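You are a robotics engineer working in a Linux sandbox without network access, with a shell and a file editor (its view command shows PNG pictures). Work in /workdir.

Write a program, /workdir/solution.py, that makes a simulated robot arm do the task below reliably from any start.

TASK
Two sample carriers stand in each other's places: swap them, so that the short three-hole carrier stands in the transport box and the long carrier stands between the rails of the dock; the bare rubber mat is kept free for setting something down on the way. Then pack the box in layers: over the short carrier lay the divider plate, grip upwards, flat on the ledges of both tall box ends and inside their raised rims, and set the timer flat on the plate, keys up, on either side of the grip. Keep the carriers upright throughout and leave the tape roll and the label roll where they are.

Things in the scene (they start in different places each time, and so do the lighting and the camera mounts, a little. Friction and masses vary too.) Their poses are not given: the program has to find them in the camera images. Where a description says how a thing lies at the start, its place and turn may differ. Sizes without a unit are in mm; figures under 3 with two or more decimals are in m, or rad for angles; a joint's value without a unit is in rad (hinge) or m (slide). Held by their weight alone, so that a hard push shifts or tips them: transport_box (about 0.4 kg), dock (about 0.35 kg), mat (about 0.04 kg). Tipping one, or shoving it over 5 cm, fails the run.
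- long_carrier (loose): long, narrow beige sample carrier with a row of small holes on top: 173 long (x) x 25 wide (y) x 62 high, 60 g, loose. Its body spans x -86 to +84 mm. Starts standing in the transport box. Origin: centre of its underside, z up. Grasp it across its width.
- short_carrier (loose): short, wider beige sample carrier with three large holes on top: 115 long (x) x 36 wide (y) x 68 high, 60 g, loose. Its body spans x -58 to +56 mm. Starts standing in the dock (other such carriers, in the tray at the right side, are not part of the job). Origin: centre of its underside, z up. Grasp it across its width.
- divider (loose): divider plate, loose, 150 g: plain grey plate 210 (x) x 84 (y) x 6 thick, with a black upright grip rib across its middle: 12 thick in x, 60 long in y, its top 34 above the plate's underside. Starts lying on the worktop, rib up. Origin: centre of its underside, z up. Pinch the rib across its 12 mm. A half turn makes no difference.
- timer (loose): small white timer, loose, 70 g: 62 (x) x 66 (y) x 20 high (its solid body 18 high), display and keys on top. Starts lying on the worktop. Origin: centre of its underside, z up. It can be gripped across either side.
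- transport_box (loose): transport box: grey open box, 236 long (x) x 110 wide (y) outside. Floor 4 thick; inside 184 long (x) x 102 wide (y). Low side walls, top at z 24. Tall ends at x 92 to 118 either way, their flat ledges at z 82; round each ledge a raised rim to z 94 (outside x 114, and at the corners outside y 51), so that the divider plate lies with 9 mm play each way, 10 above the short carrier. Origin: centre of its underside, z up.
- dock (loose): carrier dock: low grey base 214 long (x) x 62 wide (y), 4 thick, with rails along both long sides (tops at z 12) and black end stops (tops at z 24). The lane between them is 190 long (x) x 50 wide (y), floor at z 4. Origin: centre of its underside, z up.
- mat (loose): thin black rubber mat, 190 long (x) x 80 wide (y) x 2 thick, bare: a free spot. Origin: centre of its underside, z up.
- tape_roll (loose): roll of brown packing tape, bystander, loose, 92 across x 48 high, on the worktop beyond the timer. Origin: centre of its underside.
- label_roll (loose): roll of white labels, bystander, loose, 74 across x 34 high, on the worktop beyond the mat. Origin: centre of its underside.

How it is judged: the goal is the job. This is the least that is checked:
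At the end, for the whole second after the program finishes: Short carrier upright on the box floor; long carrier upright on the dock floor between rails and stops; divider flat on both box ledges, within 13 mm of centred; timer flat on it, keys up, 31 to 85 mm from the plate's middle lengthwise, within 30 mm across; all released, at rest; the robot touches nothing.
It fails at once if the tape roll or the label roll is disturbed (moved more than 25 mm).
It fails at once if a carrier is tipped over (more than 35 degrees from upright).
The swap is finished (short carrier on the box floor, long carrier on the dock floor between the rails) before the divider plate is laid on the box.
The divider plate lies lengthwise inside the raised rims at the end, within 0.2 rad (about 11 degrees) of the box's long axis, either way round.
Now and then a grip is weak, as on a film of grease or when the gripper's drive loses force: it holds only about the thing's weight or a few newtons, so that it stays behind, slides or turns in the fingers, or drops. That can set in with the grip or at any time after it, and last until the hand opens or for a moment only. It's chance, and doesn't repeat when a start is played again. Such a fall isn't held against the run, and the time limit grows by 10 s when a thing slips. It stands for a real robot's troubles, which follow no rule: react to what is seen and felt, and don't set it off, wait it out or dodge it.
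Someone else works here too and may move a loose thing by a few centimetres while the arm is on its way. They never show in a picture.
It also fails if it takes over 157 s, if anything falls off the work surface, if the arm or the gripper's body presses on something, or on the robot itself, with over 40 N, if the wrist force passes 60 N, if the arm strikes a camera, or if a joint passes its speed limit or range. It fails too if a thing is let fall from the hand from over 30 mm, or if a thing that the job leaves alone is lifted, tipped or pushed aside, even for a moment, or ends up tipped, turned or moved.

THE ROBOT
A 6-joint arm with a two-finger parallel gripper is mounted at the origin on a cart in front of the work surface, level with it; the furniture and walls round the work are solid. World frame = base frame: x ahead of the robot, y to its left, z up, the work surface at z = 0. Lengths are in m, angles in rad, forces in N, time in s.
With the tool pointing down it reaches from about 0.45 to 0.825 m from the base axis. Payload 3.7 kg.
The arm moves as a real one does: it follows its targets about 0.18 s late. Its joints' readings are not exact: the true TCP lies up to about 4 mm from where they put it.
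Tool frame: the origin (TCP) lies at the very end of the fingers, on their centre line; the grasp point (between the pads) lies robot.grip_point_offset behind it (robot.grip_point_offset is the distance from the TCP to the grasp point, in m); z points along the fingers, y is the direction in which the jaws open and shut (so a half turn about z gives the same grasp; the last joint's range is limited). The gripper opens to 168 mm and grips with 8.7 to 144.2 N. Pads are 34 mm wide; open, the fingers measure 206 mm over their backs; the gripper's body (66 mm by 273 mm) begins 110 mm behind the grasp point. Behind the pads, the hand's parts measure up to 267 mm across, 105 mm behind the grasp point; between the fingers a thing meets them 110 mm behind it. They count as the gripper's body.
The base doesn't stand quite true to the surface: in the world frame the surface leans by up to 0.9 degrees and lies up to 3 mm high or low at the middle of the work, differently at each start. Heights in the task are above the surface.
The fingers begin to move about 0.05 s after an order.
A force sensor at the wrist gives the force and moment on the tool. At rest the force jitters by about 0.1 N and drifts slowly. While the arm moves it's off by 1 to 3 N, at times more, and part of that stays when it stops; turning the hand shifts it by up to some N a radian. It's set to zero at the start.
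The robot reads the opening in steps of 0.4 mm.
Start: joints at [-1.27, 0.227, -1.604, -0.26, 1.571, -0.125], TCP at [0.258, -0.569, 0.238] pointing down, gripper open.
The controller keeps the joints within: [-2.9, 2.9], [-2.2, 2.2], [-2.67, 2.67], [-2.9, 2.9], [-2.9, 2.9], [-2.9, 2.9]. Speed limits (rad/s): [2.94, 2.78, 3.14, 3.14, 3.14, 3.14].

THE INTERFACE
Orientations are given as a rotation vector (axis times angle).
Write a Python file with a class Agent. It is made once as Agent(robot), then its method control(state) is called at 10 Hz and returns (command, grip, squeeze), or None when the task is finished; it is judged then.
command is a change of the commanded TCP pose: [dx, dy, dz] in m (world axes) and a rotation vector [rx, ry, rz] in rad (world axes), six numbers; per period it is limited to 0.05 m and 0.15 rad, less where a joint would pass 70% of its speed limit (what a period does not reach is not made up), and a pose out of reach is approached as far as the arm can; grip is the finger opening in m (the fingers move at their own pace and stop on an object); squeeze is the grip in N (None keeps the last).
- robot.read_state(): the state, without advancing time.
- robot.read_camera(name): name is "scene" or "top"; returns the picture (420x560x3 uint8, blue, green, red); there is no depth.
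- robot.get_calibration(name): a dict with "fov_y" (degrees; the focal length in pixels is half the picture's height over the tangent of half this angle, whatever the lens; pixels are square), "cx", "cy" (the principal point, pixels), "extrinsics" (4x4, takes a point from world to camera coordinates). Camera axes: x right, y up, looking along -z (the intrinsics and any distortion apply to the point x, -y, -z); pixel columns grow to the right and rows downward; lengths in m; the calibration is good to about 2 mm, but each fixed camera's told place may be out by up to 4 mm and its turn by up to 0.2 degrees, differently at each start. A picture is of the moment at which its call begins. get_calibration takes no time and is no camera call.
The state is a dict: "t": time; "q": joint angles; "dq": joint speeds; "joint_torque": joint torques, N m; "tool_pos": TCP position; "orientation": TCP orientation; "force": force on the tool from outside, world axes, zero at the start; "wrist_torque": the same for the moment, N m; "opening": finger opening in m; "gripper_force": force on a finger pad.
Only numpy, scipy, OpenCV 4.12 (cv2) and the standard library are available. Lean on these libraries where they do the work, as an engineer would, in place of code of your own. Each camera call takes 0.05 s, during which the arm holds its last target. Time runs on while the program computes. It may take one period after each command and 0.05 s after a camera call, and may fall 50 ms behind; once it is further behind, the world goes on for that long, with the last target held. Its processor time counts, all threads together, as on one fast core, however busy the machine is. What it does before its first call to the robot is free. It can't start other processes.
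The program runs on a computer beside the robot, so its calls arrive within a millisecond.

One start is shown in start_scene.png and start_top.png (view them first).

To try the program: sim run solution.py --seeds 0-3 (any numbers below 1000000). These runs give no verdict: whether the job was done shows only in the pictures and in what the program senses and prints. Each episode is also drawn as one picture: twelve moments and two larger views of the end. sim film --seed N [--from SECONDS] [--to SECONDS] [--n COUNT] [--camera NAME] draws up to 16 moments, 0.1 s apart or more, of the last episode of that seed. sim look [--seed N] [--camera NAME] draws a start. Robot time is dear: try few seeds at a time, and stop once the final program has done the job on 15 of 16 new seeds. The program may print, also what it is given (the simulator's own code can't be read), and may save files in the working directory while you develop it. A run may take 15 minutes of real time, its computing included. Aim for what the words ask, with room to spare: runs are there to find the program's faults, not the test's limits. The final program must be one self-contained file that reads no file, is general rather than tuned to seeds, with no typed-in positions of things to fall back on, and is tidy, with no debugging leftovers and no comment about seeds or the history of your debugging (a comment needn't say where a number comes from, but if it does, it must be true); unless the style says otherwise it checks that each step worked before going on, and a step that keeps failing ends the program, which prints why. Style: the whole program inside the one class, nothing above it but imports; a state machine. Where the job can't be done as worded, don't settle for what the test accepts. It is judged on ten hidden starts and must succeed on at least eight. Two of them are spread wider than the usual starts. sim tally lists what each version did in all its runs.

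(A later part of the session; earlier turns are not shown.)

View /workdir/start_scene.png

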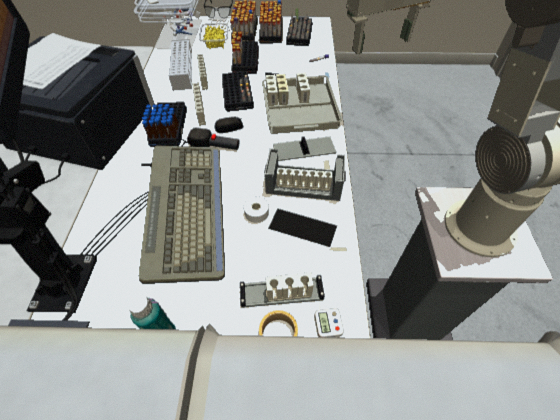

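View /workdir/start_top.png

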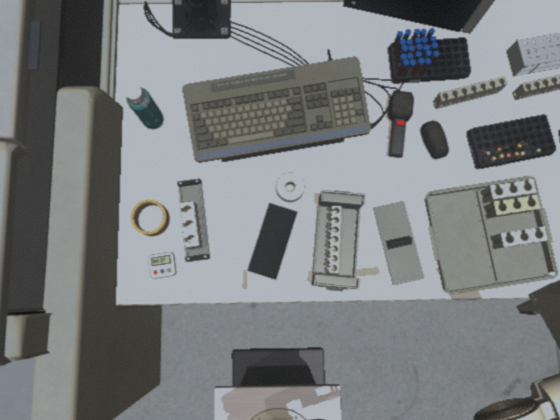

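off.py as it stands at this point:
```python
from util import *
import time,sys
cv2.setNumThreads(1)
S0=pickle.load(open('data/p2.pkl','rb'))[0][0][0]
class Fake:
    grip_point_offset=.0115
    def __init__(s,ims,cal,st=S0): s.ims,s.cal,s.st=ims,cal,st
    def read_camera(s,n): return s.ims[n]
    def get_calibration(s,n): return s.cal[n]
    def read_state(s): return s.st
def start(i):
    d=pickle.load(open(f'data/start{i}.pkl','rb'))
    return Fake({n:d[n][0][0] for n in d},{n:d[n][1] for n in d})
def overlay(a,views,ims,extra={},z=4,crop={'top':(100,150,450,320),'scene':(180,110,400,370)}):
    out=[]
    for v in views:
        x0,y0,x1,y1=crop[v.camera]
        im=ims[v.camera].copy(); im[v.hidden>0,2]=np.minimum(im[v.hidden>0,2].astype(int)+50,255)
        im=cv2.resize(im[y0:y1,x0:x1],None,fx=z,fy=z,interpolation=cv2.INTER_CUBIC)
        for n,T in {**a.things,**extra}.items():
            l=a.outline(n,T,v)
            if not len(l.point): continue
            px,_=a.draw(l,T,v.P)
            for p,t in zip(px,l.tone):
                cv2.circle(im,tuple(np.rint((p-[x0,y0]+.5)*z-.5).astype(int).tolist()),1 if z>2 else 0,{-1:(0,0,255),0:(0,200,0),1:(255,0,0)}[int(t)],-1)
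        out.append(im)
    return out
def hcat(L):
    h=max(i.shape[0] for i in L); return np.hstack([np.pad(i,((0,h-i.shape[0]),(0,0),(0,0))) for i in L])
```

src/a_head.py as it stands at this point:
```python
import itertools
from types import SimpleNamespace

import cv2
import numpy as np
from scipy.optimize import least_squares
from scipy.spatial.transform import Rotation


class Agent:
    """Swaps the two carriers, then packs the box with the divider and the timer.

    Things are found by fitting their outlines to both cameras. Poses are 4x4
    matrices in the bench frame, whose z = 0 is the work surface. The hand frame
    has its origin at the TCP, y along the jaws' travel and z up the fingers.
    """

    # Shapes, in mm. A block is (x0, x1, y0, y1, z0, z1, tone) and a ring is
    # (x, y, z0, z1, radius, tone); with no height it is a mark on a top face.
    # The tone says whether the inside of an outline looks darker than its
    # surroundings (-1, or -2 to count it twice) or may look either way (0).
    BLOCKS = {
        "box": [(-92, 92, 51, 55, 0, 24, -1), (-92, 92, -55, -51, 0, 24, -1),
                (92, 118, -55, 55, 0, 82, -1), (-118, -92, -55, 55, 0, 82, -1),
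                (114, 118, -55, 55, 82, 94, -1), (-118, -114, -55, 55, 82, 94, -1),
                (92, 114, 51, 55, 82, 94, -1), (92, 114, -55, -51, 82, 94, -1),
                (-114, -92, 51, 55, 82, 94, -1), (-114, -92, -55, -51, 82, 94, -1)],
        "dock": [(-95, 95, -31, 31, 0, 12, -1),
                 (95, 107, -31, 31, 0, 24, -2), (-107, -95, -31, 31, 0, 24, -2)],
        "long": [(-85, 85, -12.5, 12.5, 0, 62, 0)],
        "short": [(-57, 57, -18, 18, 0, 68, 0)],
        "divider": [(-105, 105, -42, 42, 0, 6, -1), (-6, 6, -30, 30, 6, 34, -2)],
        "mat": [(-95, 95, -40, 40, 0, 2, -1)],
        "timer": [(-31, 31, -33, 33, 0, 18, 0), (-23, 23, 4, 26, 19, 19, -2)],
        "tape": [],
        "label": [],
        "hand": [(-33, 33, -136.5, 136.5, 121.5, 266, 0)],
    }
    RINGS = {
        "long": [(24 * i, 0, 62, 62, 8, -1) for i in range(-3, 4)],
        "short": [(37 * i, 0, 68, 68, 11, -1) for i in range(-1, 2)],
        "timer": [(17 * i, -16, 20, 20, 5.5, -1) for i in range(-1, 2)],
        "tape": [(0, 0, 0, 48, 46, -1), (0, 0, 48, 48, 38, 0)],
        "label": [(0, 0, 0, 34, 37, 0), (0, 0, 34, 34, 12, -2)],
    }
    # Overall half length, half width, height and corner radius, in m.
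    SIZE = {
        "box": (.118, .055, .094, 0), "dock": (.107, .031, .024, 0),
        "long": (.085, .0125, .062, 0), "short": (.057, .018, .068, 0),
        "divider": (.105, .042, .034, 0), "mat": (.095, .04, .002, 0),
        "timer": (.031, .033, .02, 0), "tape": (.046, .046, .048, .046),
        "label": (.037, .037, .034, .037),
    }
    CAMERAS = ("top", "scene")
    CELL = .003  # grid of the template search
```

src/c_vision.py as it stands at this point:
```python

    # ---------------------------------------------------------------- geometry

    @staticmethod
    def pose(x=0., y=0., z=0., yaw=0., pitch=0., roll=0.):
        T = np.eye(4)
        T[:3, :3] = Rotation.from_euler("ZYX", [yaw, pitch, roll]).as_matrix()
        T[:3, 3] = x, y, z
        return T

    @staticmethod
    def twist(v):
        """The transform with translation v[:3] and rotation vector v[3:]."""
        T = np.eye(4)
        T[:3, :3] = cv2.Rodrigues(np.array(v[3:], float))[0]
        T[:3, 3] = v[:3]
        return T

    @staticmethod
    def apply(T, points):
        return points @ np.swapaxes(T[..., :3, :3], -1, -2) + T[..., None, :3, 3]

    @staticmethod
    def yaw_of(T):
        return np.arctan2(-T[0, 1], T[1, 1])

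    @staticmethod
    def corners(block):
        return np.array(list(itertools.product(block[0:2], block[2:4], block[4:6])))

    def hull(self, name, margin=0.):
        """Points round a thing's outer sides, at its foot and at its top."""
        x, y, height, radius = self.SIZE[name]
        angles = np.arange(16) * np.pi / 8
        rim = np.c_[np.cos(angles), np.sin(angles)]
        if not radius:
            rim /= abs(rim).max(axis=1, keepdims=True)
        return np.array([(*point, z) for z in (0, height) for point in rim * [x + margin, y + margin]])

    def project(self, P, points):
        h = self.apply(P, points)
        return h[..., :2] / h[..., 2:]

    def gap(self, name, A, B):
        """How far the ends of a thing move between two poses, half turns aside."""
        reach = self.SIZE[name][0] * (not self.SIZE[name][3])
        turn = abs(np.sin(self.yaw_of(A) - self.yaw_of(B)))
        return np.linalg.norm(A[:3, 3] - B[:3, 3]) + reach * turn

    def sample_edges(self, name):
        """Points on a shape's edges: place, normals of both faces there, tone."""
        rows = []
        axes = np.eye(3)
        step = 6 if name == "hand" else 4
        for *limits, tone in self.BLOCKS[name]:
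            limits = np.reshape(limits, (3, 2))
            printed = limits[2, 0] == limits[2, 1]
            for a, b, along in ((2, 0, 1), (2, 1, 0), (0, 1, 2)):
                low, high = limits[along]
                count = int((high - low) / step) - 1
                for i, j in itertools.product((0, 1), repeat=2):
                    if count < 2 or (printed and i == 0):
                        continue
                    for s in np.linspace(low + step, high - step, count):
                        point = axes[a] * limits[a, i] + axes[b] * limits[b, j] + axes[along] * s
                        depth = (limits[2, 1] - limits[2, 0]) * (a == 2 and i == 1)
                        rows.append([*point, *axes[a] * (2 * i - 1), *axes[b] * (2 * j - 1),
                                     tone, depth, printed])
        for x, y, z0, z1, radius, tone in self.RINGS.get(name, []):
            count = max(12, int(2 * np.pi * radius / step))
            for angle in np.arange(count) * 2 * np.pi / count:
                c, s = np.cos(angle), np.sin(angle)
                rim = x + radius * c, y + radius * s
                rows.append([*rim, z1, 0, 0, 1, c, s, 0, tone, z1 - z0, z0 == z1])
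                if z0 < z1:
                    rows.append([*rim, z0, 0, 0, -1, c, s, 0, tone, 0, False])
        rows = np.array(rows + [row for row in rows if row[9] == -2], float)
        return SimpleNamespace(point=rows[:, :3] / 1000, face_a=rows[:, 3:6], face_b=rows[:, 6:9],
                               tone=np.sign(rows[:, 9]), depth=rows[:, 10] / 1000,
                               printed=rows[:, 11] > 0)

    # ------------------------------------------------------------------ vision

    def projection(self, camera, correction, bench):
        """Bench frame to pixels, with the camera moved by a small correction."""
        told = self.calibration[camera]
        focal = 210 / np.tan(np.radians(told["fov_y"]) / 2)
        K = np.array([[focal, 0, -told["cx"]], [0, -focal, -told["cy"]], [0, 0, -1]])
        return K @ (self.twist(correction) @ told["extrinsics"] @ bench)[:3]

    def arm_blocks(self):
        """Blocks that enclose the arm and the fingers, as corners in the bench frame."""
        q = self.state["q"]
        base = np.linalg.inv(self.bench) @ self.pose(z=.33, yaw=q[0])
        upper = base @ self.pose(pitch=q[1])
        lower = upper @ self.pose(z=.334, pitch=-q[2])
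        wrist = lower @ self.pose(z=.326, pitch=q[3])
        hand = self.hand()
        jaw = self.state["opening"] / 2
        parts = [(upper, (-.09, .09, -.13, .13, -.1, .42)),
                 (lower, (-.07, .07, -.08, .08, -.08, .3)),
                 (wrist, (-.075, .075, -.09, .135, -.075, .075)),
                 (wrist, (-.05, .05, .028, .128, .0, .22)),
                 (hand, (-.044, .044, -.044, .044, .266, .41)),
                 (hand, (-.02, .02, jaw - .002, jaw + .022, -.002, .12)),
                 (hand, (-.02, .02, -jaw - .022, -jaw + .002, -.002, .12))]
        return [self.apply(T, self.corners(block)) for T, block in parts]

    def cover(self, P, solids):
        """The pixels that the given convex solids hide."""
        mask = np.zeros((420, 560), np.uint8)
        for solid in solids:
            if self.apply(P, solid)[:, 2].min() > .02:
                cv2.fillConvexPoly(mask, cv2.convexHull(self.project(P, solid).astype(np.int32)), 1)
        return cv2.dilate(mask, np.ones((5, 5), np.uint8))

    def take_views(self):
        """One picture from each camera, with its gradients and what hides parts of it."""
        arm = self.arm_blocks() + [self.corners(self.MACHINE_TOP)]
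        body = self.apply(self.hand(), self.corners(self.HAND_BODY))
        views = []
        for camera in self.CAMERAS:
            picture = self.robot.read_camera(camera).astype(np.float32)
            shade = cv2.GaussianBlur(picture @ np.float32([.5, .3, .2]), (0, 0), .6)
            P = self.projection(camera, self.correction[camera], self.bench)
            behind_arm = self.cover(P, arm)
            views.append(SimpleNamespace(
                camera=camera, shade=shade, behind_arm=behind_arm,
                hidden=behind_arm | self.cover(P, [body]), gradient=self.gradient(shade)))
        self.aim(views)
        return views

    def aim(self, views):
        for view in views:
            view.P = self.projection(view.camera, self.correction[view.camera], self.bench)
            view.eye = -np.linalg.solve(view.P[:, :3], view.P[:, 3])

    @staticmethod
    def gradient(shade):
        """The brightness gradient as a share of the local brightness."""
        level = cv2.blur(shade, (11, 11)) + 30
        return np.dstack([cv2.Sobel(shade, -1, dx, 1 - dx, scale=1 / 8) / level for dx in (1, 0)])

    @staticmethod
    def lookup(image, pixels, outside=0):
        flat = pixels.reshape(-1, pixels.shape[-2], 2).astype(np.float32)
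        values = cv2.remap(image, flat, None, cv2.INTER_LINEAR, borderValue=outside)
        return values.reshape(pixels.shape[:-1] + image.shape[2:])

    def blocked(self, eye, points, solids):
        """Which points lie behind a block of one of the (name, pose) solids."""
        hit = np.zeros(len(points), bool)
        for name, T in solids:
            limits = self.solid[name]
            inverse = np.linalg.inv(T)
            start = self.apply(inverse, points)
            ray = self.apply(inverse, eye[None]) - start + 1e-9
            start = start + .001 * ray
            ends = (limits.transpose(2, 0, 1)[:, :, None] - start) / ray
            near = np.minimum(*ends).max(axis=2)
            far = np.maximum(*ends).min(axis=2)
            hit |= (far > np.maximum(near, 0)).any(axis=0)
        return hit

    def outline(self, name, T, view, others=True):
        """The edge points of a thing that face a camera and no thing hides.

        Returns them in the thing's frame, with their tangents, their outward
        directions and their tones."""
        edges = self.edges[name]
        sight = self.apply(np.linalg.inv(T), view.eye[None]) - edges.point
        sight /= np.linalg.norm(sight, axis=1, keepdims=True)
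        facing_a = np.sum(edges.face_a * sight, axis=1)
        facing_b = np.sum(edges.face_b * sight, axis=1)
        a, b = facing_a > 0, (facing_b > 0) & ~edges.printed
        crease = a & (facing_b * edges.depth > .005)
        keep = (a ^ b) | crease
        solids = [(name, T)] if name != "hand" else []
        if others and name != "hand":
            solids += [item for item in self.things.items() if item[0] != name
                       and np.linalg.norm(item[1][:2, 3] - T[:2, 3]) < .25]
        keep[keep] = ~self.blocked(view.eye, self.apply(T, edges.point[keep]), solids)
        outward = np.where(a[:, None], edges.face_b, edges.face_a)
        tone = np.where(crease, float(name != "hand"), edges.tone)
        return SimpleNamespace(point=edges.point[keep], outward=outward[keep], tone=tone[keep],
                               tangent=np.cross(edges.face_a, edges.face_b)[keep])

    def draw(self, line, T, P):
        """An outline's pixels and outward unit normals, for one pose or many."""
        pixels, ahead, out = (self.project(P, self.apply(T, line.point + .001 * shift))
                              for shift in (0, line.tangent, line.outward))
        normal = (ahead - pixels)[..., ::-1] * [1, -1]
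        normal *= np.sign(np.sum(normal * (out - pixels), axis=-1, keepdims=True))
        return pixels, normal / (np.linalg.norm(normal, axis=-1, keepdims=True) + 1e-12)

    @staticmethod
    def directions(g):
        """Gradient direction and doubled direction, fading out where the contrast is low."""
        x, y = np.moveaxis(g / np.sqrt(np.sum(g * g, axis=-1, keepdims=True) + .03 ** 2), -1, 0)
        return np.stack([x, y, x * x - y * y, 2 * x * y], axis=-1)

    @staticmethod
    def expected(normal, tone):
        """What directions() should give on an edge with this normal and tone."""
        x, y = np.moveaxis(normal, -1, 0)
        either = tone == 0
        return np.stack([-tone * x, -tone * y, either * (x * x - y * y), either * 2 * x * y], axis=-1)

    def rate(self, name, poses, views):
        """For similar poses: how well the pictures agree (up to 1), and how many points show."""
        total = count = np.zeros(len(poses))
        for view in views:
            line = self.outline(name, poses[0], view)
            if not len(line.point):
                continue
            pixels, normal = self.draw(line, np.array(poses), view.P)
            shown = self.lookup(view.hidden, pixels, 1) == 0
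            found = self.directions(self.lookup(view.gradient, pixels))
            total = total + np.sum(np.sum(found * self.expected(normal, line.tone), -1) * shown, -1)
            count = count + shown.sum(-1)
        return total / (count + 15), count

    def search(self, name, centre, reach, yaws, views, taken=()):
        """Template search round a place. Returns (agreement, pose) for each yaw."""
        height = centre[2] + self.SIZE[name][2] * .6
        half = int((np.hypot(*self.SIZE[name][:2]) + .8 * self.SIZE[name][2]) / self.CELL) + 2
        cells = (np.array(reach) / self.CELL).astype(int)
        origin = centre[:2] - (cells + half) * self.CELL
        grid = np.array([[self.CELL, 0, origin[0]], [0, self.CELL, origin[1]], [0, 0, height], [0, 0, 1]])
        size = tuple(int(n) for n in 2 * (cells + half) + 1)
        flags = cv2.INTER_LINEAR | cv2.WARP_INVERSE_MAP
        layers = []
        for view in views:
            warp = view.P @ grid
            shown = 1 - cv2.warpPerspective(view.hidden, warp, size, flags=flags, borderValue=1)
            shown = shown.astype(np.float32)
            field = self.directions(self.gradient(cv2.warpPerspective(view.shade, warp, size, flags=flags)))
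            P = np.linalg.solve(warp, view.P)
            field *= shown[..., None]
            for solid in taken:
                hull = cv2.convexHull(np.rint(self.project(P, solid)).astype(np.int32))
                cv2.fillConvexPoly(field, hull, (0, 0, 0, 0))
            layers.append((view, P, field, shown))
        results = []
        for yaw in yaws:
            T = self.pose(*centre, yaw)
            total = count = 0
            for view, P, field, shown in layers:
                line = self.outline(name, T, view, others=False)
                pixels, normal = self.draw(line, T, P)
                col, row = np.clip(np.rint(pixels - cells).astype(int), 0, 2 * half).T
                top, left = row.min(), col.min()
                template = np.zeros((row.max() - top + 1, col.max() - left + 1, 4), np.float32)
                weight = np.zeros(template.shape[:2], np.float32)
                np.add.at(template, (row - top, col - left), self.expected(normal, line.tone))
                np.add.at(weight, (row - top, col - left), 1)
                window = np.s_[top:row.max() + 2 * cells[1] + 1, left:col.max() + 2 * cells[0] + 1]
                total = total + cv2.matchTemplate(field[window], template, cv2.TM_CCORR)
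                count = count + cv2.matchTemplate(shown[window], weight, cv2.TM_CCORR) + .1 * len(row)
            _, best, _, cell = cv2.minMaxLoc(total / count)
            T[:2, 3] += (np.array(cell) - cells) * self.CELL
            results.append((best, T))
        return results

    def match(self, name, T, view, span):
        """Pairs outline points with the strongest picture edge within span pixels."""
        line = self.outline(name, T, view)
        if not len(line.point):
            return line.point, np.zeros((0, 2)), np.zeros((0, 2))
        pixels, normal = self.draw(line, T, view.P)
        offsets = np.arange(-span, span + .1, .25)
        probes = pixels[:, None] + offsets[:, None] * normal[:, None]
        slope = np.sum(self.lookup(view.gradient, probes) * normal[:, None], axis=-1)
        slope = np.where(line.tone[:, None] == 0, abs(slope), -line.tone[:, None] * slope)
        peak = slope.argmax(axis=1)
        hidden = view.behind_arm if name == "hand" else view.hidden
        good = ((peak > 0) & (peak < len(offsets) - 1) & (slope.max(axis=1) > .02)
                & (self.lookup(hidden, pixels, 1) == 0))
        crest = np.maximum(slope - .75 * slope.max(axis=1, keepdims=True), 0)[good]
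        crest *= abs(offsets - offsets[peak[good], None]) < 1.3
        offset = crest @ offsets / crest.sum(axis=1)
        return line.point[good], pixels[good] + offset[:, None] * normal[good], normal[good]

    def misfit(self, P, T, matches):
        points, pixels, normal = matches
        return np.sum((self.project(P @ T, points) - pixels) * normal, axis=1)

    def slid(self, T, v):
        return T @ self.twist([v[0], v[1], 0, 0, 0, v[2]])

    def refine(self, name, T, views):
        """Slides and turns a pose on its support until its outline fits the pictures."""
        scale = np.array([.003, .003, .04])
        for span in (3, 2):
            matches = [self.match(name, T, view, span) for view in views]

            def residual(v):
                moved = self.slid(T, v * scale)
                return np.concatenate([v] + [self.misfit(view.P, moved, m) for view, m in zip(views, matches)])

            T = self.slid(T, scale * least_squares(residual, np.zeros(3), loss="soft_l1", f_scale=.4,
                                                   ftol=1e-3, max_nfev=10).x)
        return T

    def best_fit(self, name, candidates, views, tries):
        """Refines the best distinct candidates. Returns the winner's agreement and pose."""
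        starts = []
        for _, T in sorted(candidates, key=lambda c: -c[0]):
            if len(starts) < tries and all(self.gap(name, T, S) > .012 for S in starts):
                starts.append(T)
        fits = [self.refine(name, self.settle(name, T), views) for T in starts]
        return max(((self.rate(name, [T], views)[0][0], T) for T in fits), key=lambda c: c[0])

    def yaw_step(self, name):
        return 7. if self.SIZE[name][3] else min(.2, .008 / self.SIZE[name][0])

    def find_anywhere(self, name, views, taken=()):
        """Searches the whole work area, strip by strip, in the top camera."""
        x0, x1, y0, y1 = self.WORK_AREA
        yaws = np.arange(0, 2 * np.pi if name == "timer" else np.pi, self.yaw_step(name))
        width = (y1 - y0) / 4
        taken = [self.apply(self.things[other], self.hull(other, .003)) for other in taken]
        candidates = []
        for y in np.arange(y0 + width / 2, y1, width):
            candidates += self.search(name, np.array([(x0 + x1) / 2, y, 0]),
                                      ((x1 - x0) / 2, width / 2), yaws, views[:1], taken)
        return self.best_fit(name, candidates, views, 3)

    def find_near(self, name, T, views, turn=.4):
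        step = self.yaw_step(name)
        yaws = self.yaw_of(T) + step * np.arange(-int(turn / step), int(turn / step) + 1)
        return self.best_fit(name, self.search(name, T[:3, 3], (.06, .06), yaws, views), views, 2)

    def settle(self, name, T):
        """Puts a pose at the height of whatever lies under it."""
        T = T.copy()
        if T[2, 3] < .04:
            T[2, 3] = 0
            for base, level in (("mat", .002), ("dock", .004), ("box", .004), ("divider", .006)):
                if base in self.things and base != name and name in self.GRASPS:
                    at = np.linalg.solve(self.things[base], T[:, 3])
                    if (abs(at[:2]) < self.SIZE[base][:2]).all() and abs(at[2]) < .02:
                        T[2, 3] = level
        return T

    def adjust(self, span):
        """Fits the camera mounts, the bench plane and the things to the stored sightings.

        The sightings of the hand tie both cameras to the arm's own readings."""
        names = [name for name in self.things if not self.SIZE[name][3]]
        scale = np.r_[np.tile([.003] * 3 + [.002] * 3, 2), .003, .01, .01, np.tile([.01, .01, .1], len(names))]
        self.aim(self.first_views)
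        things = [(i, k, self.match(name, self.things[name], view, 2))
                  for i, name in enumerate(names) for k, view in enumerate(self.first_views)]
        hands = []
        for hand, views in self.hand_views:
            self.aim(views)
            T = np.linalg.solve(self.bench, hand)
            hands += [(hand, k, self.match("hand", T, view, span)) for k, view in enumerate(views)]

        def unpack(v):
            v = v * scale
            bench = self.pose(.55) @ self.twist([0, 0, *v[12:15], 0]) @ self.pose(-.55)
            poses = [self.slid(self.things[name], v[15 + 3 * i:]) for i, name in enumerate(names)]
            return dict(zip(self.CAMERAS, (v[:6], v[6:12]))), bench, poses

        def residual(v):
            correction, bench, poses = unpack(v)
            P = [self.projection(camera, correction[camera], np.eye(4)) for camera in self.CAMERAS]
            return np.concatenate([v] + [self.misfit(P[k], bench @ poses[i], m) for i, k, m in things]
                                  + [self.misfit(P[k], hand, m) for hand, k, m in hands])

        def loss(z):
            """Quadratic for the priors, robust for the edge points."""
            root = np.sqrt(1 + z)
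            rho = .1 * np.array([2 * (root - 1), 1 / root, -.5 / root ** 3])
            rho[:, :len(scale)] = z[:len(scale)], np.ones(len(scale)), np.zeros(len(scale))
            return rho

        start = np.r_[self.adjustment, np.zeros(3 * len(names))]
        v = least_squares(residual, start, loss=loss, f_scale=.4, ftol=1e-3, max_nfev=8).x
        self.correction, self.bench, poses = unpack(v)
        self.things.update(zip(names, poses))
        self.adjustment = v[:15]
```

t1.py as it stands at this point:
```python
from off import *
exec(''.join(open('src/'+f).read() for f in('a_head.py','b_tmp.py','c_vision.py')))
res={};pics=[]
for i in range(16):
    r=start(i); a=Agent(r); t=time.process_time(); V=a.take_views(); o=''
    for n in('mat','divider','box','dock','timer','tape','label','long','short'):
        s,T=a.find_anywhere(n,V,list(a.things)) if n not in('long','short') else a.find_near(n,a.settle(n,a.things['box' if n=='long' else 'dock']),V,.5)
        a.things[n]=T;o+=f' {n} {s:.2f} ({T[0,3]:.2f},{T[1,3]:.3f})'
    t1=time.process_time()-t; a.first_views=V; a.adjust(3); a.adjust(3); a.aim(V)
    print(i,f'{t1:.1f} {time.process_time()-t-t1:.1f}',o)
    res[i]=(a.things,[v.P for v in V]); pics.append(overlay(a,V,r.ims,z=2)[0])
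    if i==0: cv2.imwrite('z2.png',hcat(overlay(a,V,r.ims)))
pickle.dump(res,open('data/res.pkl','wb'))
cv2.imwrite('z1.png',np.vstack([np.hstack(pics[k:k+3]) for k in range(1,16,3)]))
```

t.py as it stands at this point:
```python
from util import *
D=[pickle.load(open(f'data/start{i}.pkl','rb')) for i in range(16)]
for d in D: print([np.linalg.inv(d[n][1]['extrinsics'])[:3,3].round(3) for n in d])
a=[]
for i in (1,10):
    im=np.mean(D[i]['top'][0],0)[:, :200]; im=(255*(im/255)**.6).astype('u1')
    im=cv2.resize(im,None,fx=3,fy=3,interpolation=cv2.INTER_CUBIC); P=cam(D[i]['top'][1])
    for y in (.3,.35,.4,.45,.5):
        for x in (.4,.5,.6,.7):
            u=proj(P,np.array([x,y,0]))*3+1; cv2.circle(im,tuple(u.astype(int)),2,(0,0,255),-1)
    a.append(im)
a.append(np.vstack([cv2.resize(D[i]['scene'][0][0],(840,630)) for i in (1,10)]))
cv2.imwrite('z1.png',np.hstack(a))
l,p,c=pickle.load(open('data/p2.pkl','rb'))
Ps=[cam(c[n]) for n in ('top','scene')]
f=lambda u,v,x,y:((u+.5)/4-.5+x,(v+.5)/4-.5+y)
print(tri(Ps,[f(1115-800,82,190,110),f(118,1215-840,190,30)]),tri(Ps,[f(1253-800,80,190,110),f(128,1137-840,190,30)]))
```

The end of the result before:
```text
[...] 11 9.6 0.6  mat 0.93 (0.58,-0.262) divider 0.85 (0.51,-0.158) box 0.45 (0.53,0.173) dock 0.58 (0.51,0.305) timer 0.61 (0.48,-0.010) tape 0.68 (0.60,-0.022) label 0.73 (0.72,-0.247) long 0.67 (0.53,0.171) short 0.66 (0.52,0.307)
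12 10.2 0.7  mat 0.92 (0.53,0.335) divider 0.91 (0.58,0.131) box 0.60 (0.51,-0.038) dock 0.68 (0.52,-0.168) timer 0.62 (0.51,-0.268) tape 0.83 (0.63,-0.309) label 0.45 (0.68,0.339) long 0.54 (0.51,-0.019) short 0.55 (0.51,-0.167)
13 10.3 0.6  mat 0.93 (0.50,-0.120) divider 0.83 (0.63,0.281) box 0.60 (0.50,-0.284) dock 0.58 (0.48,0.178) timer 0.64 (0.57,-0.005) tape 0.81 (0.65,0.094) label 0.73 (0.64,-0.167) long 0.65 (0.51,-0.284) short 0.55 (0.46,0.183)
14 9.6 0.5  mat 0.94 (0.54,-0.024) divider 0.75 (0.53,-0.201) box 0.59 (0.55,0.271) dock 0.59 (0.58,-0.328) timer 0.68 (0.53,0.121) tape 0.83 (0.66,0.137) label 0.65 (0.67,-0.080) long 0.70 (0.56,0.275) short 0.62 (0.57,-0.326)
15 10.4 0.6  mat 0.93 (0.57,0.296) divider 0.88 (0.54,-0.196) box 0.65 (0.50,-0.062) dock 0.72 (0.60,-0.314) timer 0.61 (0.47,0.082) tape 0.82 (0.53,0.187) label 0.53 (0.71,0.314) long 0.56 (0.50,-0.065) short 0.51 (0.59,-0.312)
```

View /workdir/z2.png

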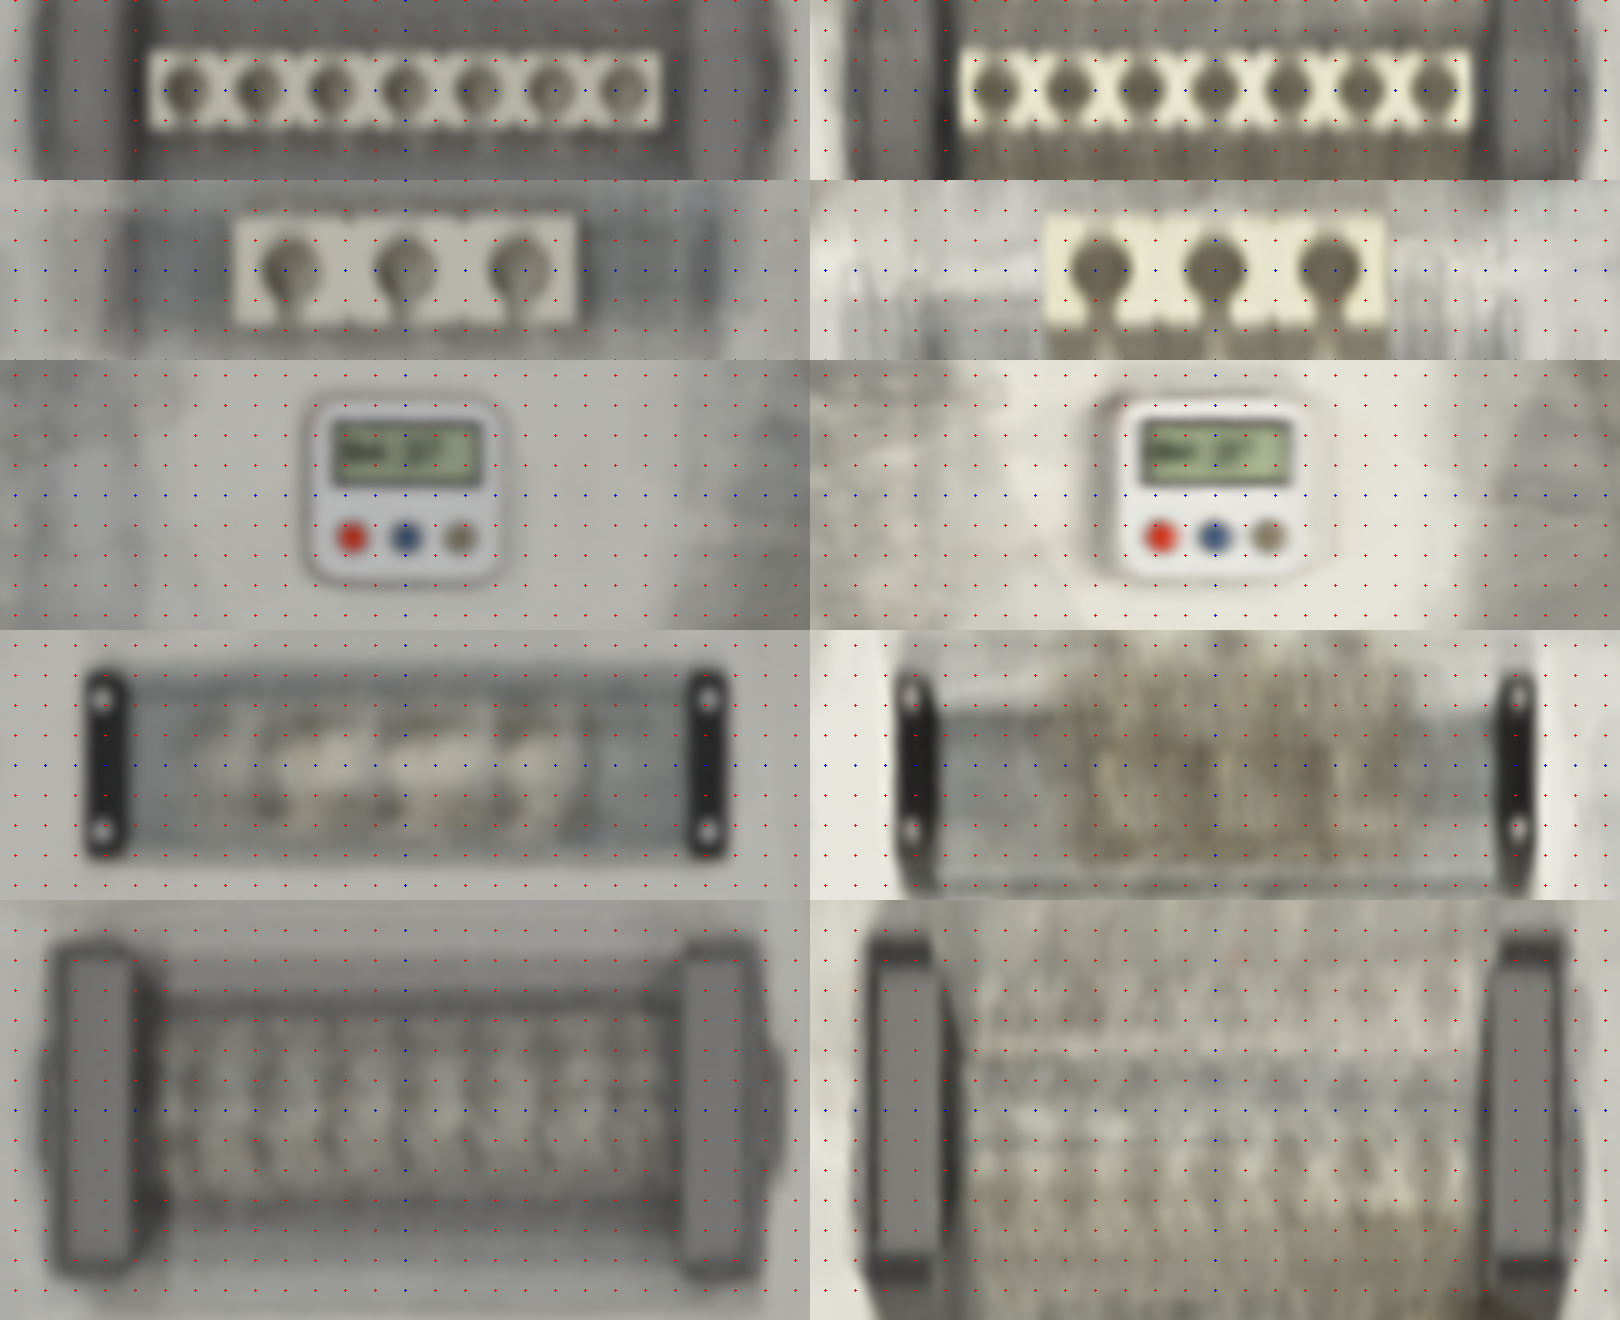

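```bash
cd /workdir; export OMP_NUM_THREADS=1 OPENBLAS_NUM_THREADS=1
cat > ed.py <<'E'
def sub(f,a,b):
    s=open(f).read(); assert a in s,a; open(f,'w').write(s.replace(a,b))
def between(f,a,b,new):
    s=open(f).read(); i=s.index(a); j=s.index(b,i); open(f,'w').write(s[:i]+new+s[j:])
V='src/c_vision.py';H='src/a_head.py';M='src/b_states.py';P='src/d_plan.py'
E
python3 - <<'E'
from ed import *
sub(H,'24 * i','24.3 * i');sub(H,'37 * i, 0, 68, 68, 11','38 * i, 0, 68, 68, 10.5');sub(H,'17 * i','18 * i');sub(H,'(-23, 23, 4, 26,','(-25.5, 25.5, .5, 24,')
sub(H,'CELL = .003','CELL = .004')
sub(V,'''        results = []
''','''        results = []
''')
sub(V,'''count = count + cv2.matchTemplate(shown[window], weight, cv2.TM_CCORR) + .1 * len(row)''','''count = count + .1 * len(row) + (len(row) if shown.all() else
                                                 cv2.matchTemplate(shown[window], weight, cv2.TM_CCORR))''')
E
cat > t3.py <<'E'
from off import *
import cProfile,pstats
exec(''.join(open('src/'+f).read() for f in('a_head.py','b_tmp.py','c_vision.py')))
r=start(0); a=Agent(r); V=a.take_views()
def f():
  for n in('mat','divider','box','dock','timer','tape','label','long','short'):
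    s,T=a.find_anywhere(n,V,list(a.things)) if n not in('long','short') else a.find_near(n,a.settle(n,a.things['box' if n=='long' else 'dock']),V,.5)
    a.things[n]=T
cProfile.run('f()','/tmp/p');pstats.Stats('/tmp/p').sort_stats('tottime').print_stats(8)
a.first_views=V
l,p,c=pickle.load(open('data/p2.pkl','rb'))
HV=[]
for st,ims in p[1:]:
    r.ims=ims;a.state=st;HV.append((a.hand(),a.take_views()))
np.set_printoptions(precision=2,suppress=True,linewidth=160)
for ks in([0,2],[2,3],[0,2,3],[1,2],[4,5],range(7)):
    a.hand_views=[HV[k] for k in ks];a.adjustment*=0;a.bench=np.eye(4);a.correction={c:np.zeros(6) for c in a.CAMERAS}
    a.adjust(5);a.adjust(3);a.adjust(2)
    print(ks,a.adjustment, *[(a.bench@a.things[n])[:3,3]*1000 for n in('dock','box')])
pics=[]
for (h,v),(st,ims) in zip(HV,p[1:]):
    a.aim(v);T=np.linalg.solve(a.bench,h)
    pics.append(hcat(overlay(a,v,ims,{'hand':T},z=2,crop={'top':(80,100,480,380),'scene':(200,20,440,370)})))
    for w in v:
        m=a.match('hand',T,w,2);e=a.misfit(w.P,T,m);top=m[0][:,2]>.265;bot=m[0][:,2]<.122
        print(w.camera,len(e),*[f'{np.median(e[k]):.2f}' if k.any() else '-' for k in(top&(abs(m[0][:,0])>.0329),top&(abs(m[0][:,1])>.136),bot,~top&~bot)],end=' | ')
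    print()
cv2.imwrite('z1.png',np.vstack([np.hstack([pics[0],pics[2]]),np.hstack([pics[3],pics[5]])]))
E
python3 t3.py
```

View /workdir/z1.png

```text
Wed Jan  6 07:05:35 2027    /tmp/p

         451801 function calls (451570 primitive calls) in 8.736 seconds

   Ordered by: internal time
   List reduced from 269 to 8 due to restriction <8>

   ncalls  tottime  percall  cumtime  percall filename:lineno(function)
     1117    4.676    0.004    4.676    0.004 {matchTemplate}
    18713    0.586    0.000    0.586    0.000 {method 'reduce' of 'numpy.ufunc' objects}
     1002    0.394    0.000    0.855    0.001 <string>:219(blocked)
     1002    0.362    0.000    1.814    0.002 <string>:234(outline)
    12095    0.305    0.000    0.370    0.000 <string>:88(apply)
     1704    0.282    0.000    0.282    0.000 {method 'at' of 'numpy.ufunc' objects}
       30    0.275    0.009    7.745    0.258 <string>:292(search)
      834    0.136    0.000    0.184    0.000 <string>:73(pose)


[0, 2] [-0.32  0.74 -0.31  0.79  0.32  0.06  0.72 -0.46 -0.4  -0.16 -0.57  0.05  0.27  0.23 -0.18] [566.18 298.34   1.51] [ 532.06 -163.34    0.4 ]
[2, 3] [-0.34  0.76 -0.33  0.82  0.41 -0.1   0.7  -0.58 -0.24 -0.09 -0.61 -0.01  0.3   0.38 -0.2 ] [565.97 298.03   2.07] [ 532.   -163.64    0.25]
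[0, 2, 3] [-0.3   0.7  -0.31  0.88  0.39 -0.07  0.68 -0.61 -0.38 -0.1  -0.59  0.03  0.46  0.37 -0.17] [565.94 298.14   2.5 ] [ 531.9  -163.42    0.74]
[1, 2] [-0.25  0.75 -0.4   0.88  0.31 -0.12  0.62 -0.46 -0.35 -0.12 -0.62  0.06  0.38  0.42 -0.18] [565.78 298.54   2.44] [ 531.78 -163.12    0.44]
[4, 5] [-0.35  0.56 -0.51  0.91  0.3  -0.05  0.72 -0.47 -0.37 -0.08 -0.69  0.11  0.26  0.43 -0.17] [566.31 298.45   2.11] [ 532.27 -163.46    0.05]
range(0, 7) [-0.23  0.53 -0.61  1.03  0.43 -0.09  0.66 -0.77 -0.64 -0.04 -0.59  0.07  0.68  0.37 -0.15] [565.92 298.27   3.17] [ 531.9  -163.38    1.39]
top 93 0.09 -0.48 0.95 0.15 | scene 76 0.74 -1.29 1.72 0.21 | 
top 106 0.09 -0.19 0.76 0.56 | scene 66 0.84 -0.87 -1.70 -0.02 | 
top 27 -0.04 -0.21 - - | scene 86 -0.40 0.09 -0.05 0.07 | 
top 70 0.02 -0.17 0.49 -0.07 | scene 82 -0.01 -0.59 0.72 0.36 | 
top 55 0.19 -0.13 0.41 0.63 | scene 54 -0.03 -0.25 0.89 0.34 | 
top 111 -0.24 -0.01 -0.12 0.38 | scene 84 0.06 -0.82 1.28 0.13 | 
top 23 0.21 -1.19 - - | scene 100 -0.01 -0.14 -0.09 0.02 |
```

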